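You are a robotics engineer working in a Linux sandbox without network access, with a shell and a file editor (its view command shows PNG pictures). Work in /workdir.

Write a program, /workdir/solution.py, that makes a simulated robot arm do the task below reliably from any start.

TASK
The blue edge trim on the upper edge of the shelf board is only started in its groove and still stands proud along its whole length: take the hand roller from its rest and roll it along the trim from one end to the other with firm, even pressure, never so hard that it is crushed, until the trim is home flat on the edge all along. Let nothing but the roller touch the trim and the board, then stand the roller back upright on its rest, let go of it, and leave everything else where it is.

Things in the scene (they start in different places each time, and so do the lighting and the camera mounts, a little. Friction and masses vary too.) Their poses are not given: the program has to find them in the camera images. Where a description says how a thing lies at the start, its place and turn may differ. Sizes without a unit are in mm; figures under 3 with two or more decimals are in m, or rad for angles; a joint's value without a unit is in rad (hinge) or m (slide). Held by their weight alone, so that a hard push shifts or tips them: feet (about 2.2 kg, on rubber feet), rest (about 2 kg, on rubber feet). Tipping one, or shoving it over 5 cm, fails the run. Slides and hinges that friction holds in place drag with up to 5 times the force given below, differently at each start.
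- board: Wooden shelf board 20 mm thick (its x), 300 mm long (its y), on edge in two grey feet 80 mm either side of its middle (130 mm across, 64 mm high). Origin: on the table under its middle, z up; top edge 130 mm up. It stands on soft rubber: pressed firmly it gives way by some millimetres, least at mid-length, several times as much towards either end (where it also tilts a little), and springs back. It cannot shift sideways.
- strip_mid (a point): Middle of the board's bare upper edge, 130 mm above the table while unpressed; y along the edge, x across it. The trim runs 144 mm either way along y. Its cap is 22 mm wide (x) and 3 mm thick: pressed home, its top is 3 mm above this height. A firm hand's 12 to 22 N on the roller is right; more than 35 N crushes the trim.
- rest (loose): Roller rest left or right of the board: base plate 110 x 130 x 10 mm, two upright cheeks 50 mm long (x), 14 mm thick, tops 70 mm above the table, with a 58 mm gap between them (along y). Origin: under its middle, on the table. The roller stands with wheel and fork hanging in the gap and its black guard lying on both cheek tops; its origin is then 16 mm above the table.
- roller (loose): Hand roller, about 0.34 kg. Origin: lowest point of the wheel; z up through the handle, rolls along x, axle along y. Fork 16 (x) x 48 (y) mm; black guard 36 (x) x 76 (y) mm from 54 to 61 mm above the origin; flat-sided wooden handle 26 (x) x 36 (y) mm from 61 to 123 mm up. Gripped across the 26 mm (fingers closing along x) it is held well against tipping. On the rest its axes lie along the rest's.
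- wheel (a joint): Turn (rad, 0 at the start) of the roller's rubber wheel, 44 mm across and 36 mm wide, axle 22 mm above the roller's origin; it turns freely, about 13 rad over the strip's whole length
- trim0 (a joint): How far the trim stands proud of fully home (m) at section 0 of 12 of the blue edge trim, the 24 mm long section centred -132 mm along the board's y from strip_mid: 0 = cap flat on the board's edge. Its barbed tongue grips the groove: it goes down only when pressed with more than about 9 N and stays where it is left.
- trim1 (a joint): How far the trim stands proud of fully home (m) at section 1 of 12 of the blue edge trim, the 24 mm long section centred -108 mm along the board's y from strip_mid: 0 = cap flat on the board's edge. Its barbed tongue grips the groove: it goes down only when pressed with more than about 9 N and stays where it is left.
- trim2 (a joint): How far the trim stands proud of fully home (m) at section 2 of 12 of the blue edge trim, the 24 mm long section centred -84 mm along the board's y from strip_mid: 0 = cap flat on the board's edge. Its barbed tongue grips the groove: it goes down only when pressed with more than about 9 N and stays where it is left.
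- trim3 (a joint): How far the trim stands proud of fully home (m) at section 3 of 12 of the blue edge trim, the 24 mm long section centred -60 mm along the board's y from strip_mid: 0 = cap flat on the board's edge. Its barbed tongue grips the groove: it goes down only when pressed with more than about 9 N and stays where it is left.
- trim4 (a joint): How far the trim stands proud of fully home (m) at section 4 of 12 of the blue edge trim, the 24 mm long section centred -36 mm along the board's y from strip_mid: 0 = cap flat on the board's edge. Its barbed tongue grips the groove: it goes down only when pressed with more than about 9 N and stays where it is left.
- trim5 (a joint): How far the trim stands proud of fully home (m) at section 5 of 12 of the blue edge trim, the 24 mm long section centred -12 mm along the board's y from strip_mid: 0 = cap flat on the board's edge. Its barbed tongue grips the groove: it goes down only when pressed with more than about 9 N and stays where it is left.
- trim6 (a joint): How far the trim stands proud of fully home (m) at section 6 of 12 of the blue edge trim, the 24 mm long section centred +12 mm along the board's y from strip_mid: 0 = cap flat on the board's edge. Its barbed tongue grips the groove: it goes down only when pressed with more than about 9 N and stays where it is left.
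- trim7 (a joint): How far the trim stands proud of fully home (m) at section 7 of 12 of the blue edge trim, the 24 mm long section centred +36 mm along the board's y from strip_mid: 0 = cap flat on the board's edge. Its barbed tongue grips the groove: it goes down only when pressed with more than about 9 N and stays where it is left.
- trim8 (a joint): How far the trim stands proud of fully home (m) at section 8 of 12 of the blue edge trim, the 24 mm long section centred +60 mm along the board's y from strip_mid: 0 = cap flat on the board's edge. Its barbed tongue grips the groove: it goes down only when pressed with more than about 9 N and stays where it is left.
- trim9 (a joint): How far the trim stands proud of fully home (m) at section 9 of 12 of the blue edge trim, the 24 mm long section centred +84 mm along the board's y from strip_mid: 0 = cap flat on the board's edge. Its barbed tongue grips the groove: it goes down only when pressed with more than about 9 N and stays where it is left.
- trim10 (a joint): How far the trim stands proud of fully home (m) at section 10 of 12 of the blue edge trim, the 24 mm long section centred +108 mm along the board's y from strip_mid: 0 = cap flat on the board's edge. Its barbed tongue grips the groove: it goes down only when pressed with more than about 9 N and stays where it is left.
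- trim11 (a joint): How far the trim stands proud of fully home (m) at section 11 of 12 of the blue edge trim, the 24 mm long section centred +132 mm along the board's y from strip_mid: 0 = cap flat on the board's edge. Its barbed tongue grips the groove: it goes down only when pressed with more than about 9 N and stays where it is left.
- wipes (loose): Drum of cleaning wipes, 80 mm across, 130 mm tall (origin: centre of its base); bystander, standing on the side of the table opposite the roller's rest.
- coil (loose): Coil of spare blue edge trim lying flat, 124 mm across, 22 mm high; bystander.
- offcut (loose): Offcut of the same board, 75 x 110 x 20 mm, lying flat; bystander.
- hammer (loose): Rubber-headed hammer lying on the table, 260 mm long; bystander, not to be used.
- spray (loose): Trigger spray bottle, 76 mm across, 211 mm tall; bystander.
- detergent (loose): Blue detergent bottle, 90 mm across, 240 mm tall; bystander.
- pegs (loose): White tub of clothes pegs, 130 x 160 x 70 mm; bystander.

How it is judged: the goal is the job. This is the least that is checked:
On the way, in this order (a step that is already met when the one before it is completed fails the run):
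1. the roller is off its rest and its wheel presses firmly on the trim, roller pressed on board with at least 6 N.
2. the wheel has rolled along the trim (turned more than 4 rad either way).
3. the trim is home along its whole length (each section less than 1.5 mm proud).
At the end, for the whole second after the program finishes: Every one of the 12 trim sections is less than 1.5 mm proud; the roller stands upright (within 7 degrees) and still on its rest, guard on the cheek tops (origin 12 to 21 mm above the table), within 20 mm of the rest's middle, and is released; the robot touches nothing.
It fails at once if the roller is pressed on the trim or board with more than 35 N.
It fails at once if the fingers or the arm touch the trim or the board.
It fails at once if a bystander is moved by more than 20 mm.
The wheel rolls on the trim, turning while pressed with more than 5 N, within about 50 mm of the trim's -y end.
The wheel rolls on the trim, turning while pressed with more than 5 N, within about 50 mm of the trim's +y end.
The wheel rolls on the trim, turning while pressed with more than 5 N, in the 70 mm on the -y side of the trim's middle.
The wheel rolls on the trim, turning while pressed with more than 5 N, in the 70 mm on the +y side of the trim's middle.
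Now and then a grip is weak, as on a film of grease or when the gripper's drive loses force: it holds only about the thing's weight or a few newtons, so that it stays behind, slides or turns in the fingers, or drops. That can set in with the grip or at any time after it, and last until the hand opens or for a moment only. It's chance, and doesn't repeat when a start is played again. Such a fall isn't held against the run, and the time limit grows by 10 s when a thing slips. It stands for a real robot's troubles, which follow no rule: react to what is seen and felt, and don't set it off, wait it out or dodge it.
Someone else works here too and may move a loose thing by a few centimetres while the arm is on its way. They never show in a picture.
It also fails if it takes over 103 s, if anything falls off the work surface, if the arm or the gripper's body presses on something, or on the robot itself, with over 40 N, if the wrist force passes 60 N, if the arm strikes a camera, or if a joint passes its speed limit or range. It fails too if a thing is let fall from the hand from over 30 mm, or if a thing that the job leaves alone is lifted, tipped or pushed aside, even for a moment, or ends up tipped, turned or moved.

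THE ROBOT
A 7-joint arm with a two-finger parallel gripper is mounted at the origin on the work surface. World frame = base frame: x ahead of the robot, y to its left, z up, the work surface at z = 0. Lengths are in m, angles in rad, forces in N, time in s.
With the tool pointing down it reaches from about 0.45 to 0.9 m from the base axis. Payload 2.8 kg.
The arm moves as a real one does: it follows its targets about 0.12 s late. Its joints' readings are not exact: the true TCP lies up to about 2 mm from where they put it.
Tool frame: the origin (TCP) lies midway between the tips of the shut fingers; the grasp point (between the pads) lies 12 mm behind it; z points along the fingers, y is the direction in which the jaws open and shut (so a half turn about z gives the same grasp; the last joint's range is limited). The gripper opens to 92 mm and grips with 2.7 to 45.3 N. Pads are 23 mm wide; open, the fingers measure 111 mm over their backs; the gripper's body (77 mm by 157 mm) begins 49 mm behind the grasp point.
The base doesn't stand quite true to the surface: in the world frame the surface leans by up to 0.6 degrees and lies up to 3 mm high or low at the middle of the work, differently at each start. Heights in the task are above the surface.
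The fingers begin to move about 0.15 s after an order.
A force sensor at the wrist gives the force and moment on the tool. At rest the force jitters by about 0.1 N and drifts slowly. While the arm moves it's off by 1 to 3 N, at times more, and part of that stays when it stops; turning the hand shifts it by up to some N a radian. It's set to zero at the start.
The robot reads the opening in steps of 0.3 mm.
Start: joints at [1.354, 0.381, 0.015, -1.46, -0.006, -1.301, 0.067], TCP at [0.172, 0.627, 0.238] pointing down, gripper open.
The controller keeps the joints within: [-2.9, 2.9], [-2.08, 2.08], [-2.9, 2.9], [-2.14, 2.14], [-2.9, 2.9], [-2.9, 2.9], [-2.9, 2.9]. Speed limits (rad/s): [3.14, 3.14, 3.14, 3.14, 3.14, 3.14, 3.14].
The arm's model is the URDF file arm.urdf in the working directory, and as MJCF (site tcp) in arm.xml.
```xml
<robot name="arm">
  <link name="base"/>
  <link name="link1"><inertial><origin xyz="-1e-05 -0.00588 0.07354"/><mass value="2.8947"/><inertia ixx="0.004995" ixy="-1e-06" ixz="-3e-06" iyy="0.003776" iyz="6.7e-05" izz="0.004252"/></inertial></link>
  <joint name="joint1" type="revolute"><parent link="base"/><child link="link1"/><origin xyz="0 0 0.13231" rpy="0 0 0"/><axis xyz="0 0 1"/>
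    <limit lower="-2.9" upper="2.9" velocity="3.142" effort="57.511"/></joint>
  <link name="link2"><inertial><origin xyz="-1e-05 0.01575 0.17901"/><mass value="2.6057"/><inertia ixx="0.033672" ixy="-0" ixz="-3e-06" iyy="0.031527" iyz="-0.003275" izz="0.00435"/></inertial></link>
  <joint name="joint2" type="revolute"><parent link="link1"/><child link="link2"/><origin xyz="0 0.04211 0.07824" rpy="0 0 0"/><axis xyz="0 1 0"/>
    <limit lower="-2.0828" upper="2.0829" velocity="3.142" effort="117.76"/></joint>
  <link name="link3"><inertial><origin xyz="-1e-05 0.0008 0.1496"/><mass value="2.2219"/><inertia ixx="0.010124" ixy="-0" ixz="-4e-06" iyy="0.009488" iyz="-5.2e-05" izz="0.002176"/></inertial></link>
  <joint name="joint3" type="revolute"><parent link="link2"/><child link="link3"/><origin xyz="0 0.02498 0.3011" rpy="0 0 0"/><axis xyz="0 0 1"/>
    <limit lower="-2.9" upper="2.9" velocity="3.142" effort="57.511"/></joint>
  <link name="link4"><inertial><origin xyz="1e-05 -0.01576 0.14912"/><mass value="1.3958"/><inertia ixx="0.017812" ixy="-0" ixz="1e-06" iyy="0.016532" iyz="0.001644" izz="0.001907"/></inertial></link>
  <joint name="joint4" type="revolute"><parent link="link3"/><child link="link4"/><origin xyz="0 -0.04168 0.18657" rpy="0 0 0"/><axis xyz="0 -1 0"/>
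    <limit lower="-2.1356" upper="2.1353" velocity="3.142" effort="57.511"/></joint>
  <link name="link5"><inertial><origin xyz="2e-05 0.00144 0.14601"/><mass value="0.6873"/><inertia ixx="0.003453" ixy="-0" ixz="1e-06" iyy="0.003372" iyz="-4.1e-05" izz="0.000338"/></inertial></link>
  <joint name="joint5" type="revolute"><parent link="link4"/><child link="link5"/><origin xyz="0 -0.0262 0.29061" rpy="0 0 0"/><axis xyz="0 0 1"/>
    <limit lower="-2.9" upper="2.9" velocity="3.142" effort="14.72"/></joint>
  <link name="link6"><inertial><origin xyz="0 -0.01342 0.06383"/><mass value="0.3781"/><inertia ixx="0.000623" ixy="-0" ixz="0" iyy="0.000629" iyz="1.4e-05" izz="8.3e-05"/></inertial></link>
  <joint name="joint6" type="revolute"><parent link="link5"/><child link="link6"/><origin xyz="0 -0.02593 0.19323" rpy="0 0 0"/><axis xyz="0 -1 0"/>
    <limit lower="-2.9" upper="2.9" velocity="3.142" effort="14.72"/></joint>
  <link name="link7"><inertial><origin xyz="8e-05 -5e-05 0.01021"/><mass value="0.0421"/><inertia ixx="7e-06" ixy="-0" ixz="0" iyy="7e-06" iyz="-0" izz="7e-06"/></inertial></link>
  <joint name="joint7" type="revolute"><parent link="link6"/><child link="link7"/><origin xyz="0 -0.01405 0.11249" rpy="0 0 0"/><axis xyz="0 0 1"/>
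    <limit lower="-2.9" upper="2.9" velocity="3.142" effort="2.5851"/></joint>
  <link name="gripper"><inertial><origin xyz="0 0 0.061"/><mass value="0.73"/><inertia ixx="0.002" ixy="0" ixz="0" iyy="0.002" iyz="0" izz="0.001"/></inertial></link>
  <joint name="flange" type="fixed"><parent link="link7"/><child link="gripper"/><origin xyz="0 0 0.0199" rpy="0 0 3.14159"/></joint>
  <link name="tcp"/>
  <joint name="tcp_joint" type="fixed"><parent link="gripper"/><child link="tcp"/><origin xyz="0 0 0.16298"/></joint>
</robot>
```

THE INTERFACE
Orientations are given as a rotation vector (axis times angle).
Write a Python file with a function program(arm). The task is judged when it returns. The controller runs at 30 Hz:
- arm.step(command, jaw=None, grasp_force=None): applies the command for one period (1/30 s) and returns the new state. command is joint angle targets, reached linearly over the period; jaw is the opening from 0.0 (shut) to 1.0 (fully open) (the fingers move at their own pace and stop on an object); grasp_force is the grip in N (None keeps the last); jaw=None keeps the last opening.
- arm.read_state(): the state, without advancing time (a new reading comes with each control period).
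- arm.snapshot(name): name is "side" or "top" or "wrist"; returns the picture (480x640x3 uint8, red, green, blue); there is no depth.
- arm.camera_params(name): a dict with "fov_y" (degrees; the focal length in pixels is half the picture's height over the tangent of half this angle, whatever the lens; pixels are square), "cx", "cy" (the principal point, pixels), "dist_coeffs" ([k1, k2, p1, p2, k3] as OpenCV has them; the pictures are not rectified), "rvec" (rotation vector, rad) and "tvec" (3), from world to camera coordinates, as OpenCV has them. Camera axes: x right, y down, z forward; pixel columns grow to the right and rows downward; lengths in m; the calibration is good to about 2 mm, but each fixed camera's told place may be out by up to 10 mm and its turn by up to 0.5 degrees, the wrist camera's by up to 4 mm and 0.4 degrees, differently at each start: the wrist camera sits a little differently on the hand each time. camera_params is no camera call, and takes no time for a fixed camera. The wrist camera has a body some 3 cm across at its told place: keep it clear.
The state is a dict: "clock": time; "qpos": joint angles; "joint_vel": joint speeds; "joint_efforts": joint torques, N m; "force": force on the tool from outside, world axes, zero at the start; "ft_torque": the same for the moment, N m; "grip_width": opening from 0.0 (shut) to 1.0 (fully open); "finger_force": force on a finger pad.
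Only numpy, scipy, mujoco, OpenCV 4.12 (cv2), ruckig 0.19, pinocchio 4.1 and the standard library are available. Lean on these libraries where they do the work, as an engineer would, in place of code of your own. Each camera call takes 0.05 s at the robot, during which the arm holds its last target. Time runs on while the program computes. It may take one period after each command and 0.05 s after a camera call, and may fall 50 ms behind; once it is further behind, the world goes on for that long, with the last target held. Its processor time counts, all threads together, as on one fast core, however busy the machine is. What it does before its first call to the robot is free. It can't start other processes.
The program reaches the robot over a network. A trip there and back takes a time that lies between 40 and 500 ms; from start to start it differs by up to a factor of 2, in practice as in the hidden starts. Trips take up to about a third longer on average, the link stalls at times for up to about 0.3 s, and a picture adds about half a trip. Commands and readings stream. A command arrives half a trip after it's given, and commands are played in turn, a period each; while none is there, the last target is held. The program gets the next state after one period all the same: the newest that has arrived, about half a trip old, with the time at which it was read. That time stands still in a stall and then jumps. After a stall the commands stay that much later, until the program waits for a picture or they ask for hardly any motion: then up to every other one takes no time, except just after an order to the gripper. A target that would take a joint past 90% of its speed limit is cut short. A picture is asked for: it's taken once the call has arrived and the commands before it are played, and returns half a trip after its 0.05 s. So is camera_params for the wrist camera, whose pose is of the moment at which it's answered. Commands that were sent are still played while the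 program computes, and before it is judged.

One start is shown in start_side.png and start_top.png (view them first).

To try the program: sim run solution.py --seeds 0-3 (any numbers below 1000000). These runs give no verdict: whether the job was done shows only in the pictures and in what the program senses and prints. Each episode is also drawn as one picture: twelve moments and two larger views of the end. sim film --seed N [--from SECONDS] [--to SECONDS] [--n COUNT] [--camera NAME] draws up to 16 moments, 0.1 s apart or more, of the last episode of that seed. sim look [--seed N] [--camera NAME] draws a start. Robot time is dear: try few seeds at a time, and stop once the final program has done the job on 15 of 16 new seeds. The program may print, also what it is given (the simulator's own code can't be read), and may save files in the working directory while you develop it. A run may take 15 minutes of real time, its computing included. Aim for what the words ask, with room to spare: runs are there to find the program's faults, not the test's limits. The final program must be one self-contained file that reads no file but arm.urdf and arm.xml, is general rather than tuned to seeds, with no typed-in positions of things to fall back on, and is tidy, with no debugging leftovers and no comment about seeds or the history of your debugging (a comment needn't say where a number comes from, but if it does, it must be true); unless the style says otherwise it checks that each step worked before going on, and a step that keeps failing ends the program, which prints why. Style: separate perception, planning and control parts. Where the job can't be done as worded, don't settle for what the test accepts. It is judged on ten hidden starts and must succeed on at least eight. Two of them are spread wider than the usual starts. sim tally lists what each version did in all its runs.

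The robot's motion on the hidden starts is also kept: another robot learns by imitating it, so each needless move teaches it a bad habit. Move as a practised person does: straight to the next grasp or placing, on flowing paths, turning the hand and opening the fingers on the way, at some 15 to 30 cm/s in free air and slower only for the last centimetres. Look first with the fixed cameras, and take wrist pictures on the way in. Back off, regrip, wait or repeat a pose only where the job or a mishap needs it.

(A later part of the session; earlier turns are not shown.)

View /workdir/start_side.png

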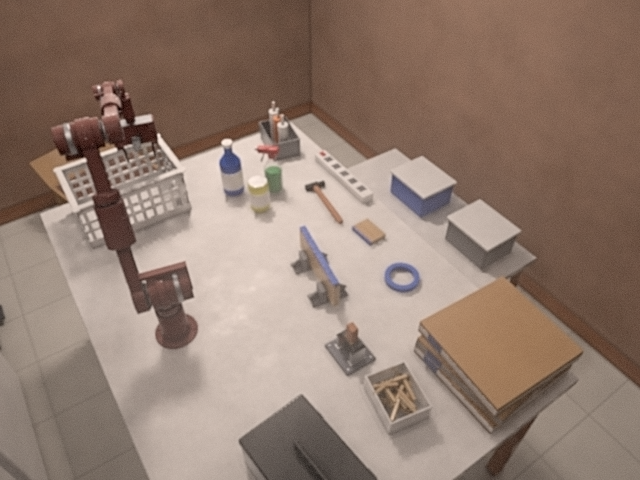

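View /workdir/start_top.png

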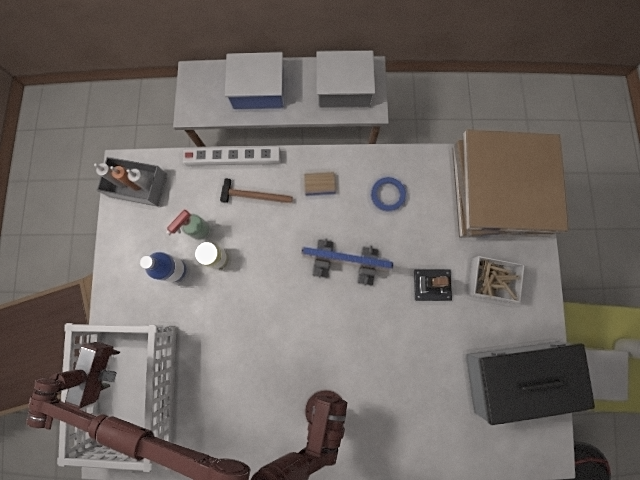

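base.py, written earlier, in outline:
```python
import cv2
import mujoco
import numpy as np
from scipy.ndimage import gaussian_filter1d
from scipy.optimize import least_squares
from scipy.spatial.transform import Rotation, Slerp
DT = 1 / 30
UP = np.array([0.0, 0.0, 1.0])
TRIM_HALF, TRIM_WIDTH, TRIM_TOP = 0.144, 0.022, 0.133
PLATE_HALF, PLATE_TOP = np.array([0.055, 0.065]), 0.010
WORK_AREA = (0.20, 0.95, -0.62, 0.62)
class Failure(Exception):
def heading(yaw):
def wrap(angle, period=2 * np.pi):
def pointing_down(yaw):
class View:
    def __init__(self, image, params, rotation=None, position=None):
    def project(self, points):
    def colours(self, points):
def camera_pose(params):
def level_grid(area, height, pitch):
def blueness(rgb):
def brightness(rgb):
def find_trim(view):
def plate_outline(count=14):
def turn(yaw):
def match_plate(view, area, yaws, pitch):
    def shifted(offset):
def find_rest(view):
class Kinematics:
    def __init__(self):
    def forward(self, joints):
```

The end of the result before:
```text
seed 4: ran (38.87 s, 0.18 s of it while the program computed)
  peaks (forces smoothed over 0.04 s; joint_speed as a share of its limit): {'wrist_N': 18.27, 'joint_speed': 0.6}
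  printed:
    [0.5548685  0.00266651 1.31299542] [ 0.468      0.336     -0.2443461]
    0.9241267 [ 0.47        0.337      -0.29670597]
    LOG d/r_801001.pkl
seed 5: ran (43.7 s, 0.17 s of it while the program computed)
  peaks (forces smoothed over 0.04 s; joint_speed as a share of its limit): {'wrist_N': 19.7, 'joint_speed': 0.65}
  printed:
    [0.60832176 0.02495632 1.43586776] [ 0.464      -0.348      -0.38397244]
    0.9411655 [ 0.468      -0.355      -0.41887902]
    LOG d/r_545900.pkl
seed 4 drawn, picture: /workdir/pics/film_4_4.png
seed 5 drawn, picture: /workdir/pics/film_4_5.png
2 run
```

```bash
cd /workdir; cat > show.py <<'E'
import sys,pickle,cv2,numpy as np
from base import Kinematics
K=Kinematics()
def plot(t,ys,names,W=1500,H=190):
    rows=[]
    for y,n in zip(ys,names):
        y=np.array(y).reshape(len(t),-1); im=np.full((H,W,3),255,np.uint8); lo,hi=y.min(),y.max()+1e-9
        X=lambda a:60+(a-t[0])/(t[-1]-t[0])*(W-70); Y=lambda v:H-15-(v-lo)/(hi-lo)*(H-30)
        for a in range(int(t[0])+1,int(t[-1])+1): cv2.line(im,(int(X(a)),0),(int(X(a)),H),(230,)*3); cv2.putText(im,str(a),(int(X(a)),H-2),0,.35,(0,0,0))
        for v in np.linspace(lo,hi,5): cv2.line(im,(60,int(Y(v))),(W,int(Y(v))),(230,)*3); cv2.putText(im,'%.2f'%v,(0,int(Y(v))),0,.4,(0,0,0))
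        for k in range(y.shape[1]): cv2.polylines(im,[np.c_[X(t),Y(y[:,k])].astype(np.int32)],False,[(0,0,220),(0,150,0),(220,0,0)][k],1,cv2.LINE_AA)
        cv2.putText(im,n,(70,14),0,.5,(0,0,0)); rows.append(im)
    return np.vstack(rows)
if __name__=='__main__':
    L,I,P=pickle.load(open('d/r_%s.pkl'%sys.argv[1],'rb'))
    W=[cv2.putText(i[1][...,::-1].copy(),'%.1f'%i[2]['clock'],(5,20),0,.7,(0,255,0)) for i in I if i[0]=='wrist' or i[2]['clock']>2][:12]
    while len(W)%3: W.append(W[0]*0)
    cv2.imwrite('m.png',np.vstack([np.hstack(W[k:k+3]) for k in range(0,len(W),3)]))
    if len(sys.argv)>2: L=[l for l in L if float(sys.argv[2])<l[2]['clock']<float(sys.argv[3])]
    t=np.array([l[2]['clock'] for l in L]); g=lambda k:np.array([l[2][k] for l in L])
    pc=np.array([K.forward(l[0])[0] for l in L]);pm=np.array([K.forward(l[2]['qpos'])[0] for l in L])
    cv2.imwrite('p.png',plot(t,[g('force'),g('ft_torque'),np.c_[pc[:,2],pm[:,2]]*1e3,np.clip(pm-pc,-.005,.005)*1e3,np.c_[g('finger_force'),g('grip_width')*92],np.linalg.norm(np.gradient(pc,axis=0),axis=1)*30],['F','T','z','err','finger','speed']))
E
python3 show.py 801001 12 28
```

View /workdir/m.png

View /workdir/p.png

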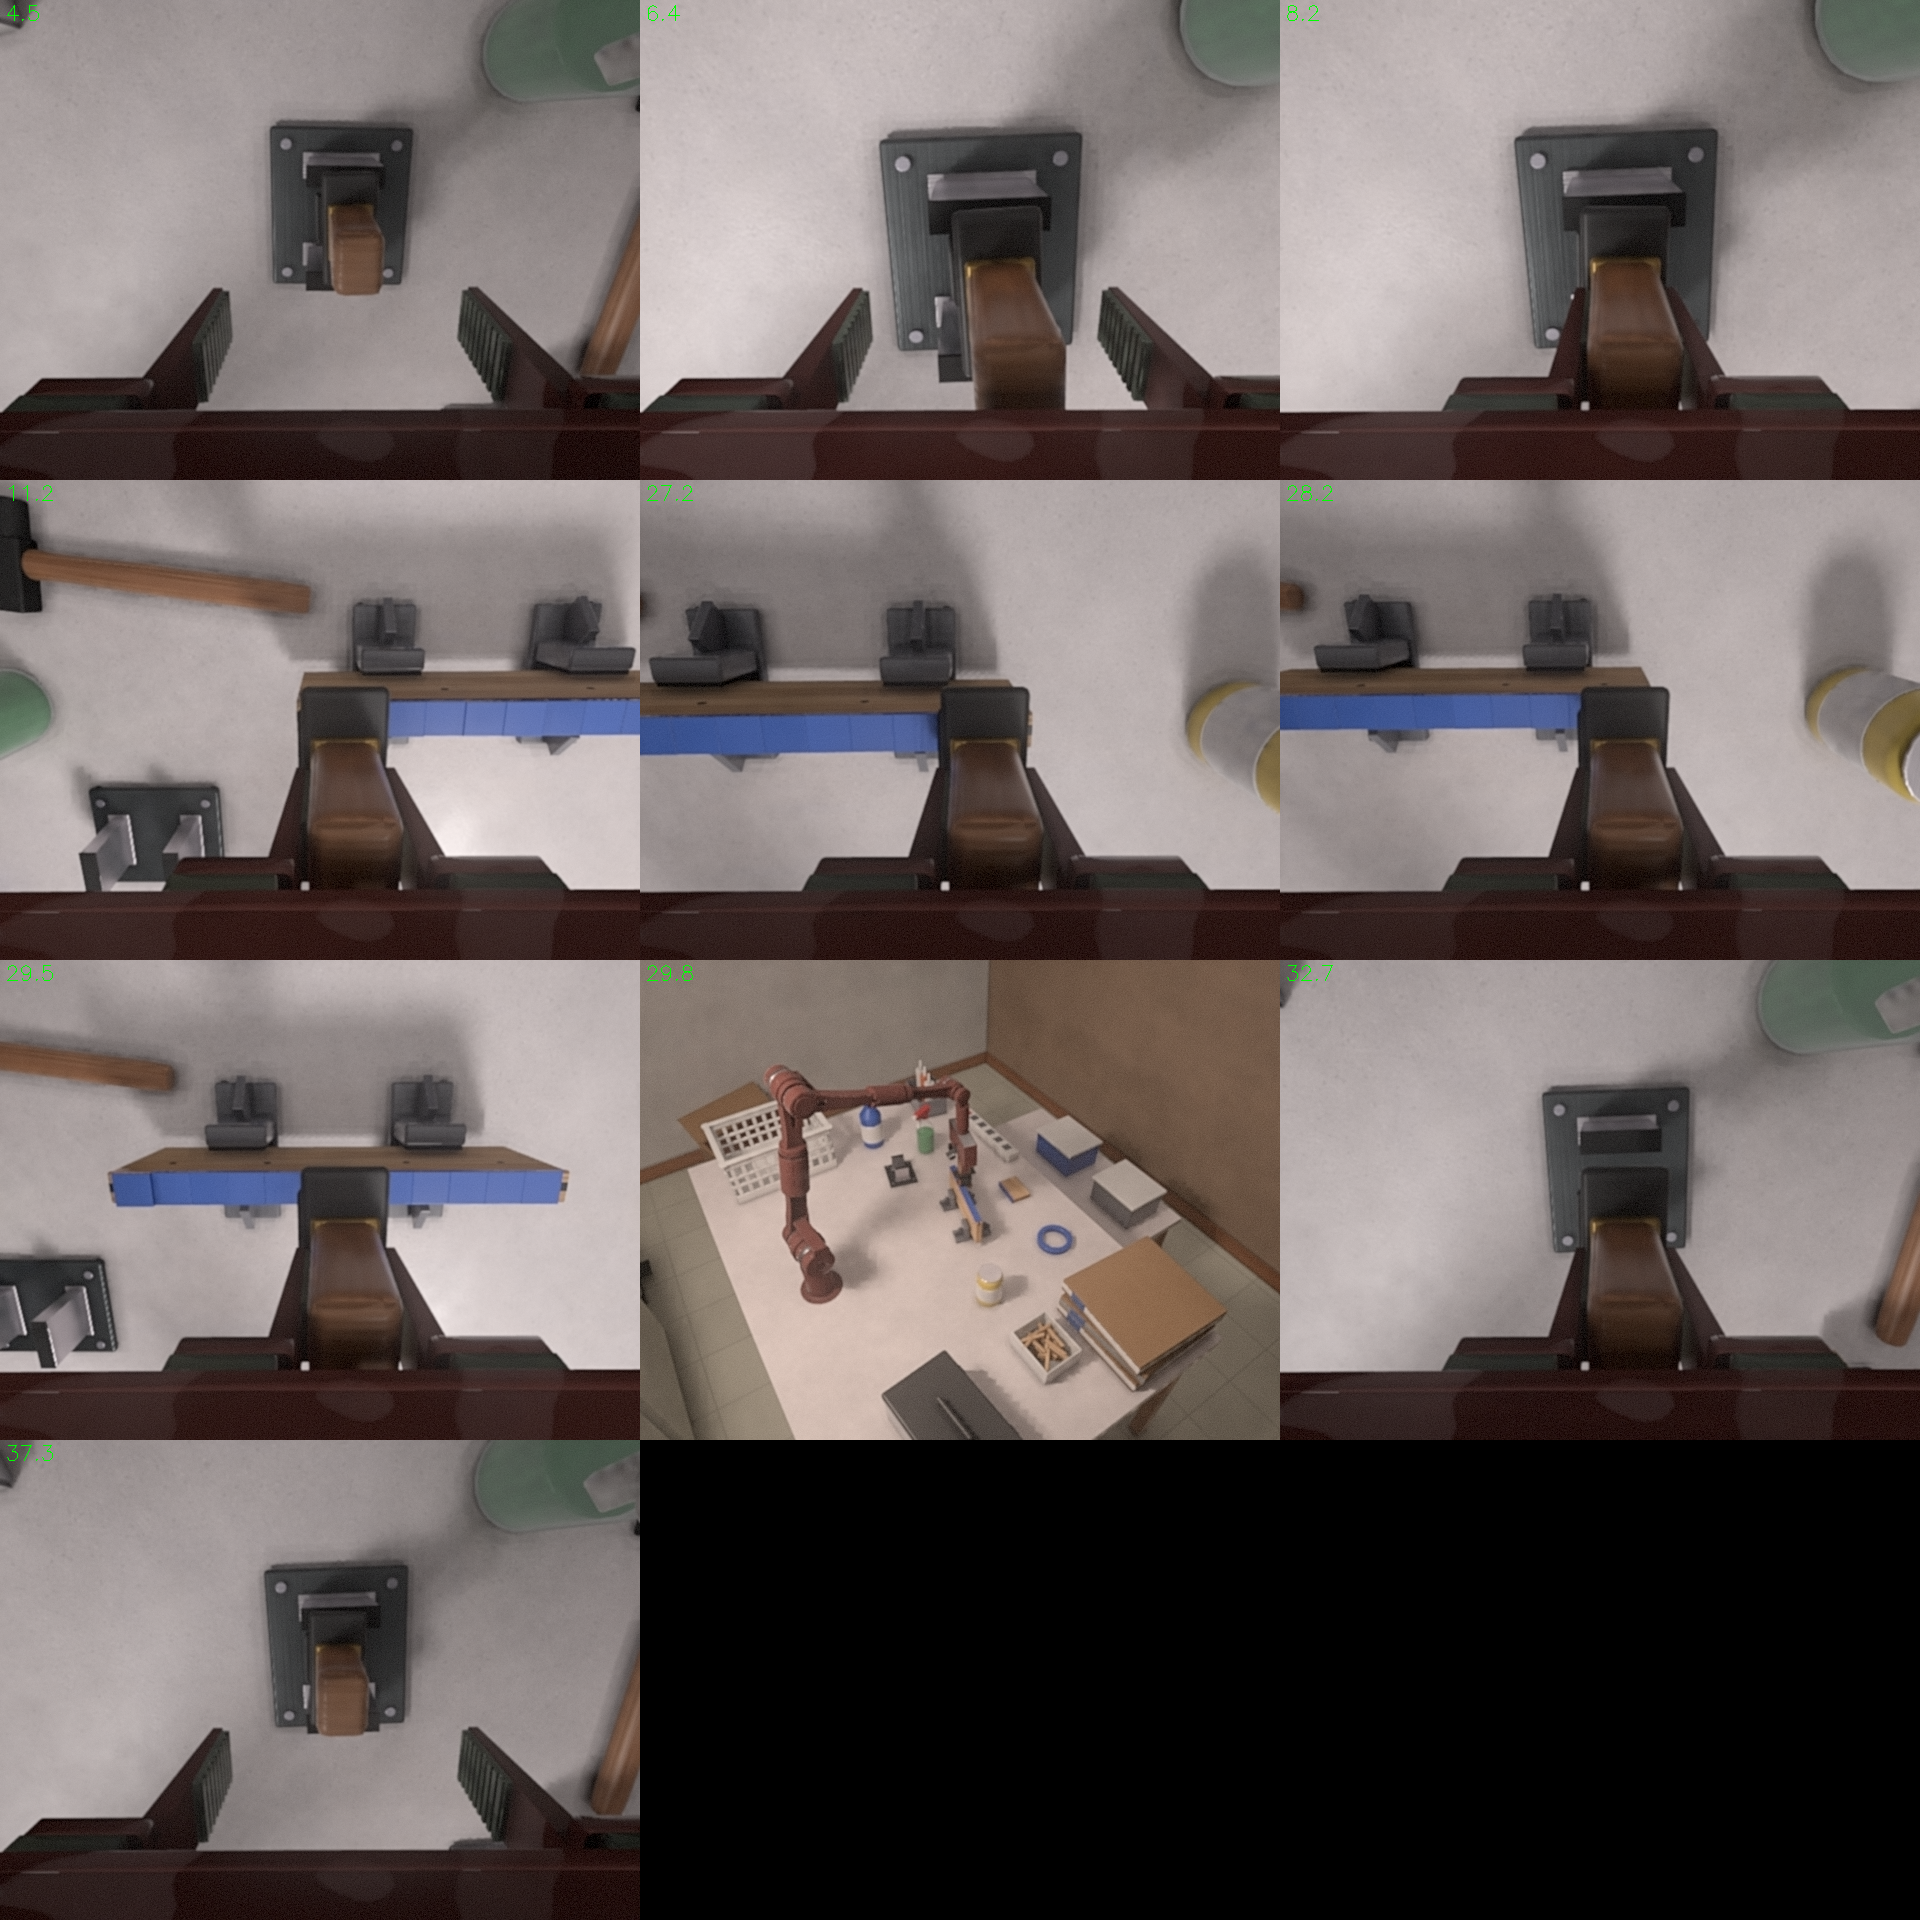

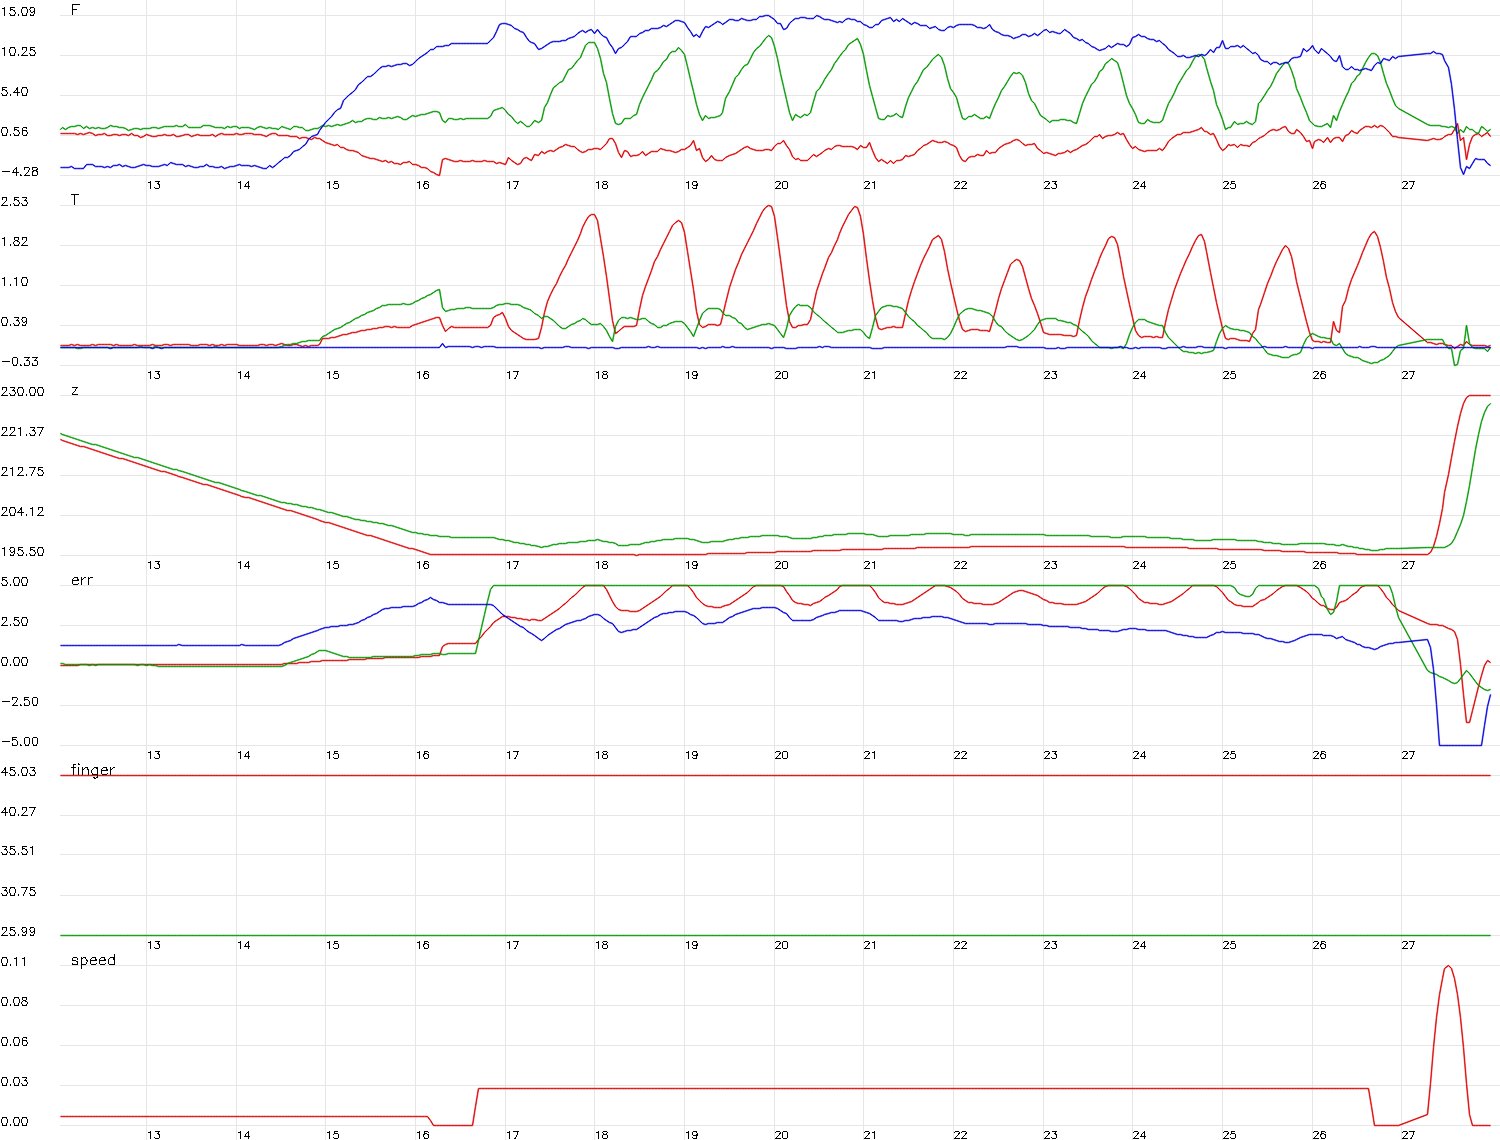

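```bash
cd /workdir; python3 show.py 545900; python3 -c "
import pickle,cv2,numpy as np
o=[]
for f in ('801001','545900'):
    L,I,P=pickle.load(open('d/r_%s.pkl'%f,'rb'))
    for k in (4,7): o.append(cv2.resize(I[k][1][170:290,:,::-1],None,fx=3,fy=3,interpolation=cv2.INTER_CUBIC))
cv2.imwrite('z.png',np.vstack(o))"
```

View /workdir/m.png

View /workdir/p.png

View /workdir/z.png

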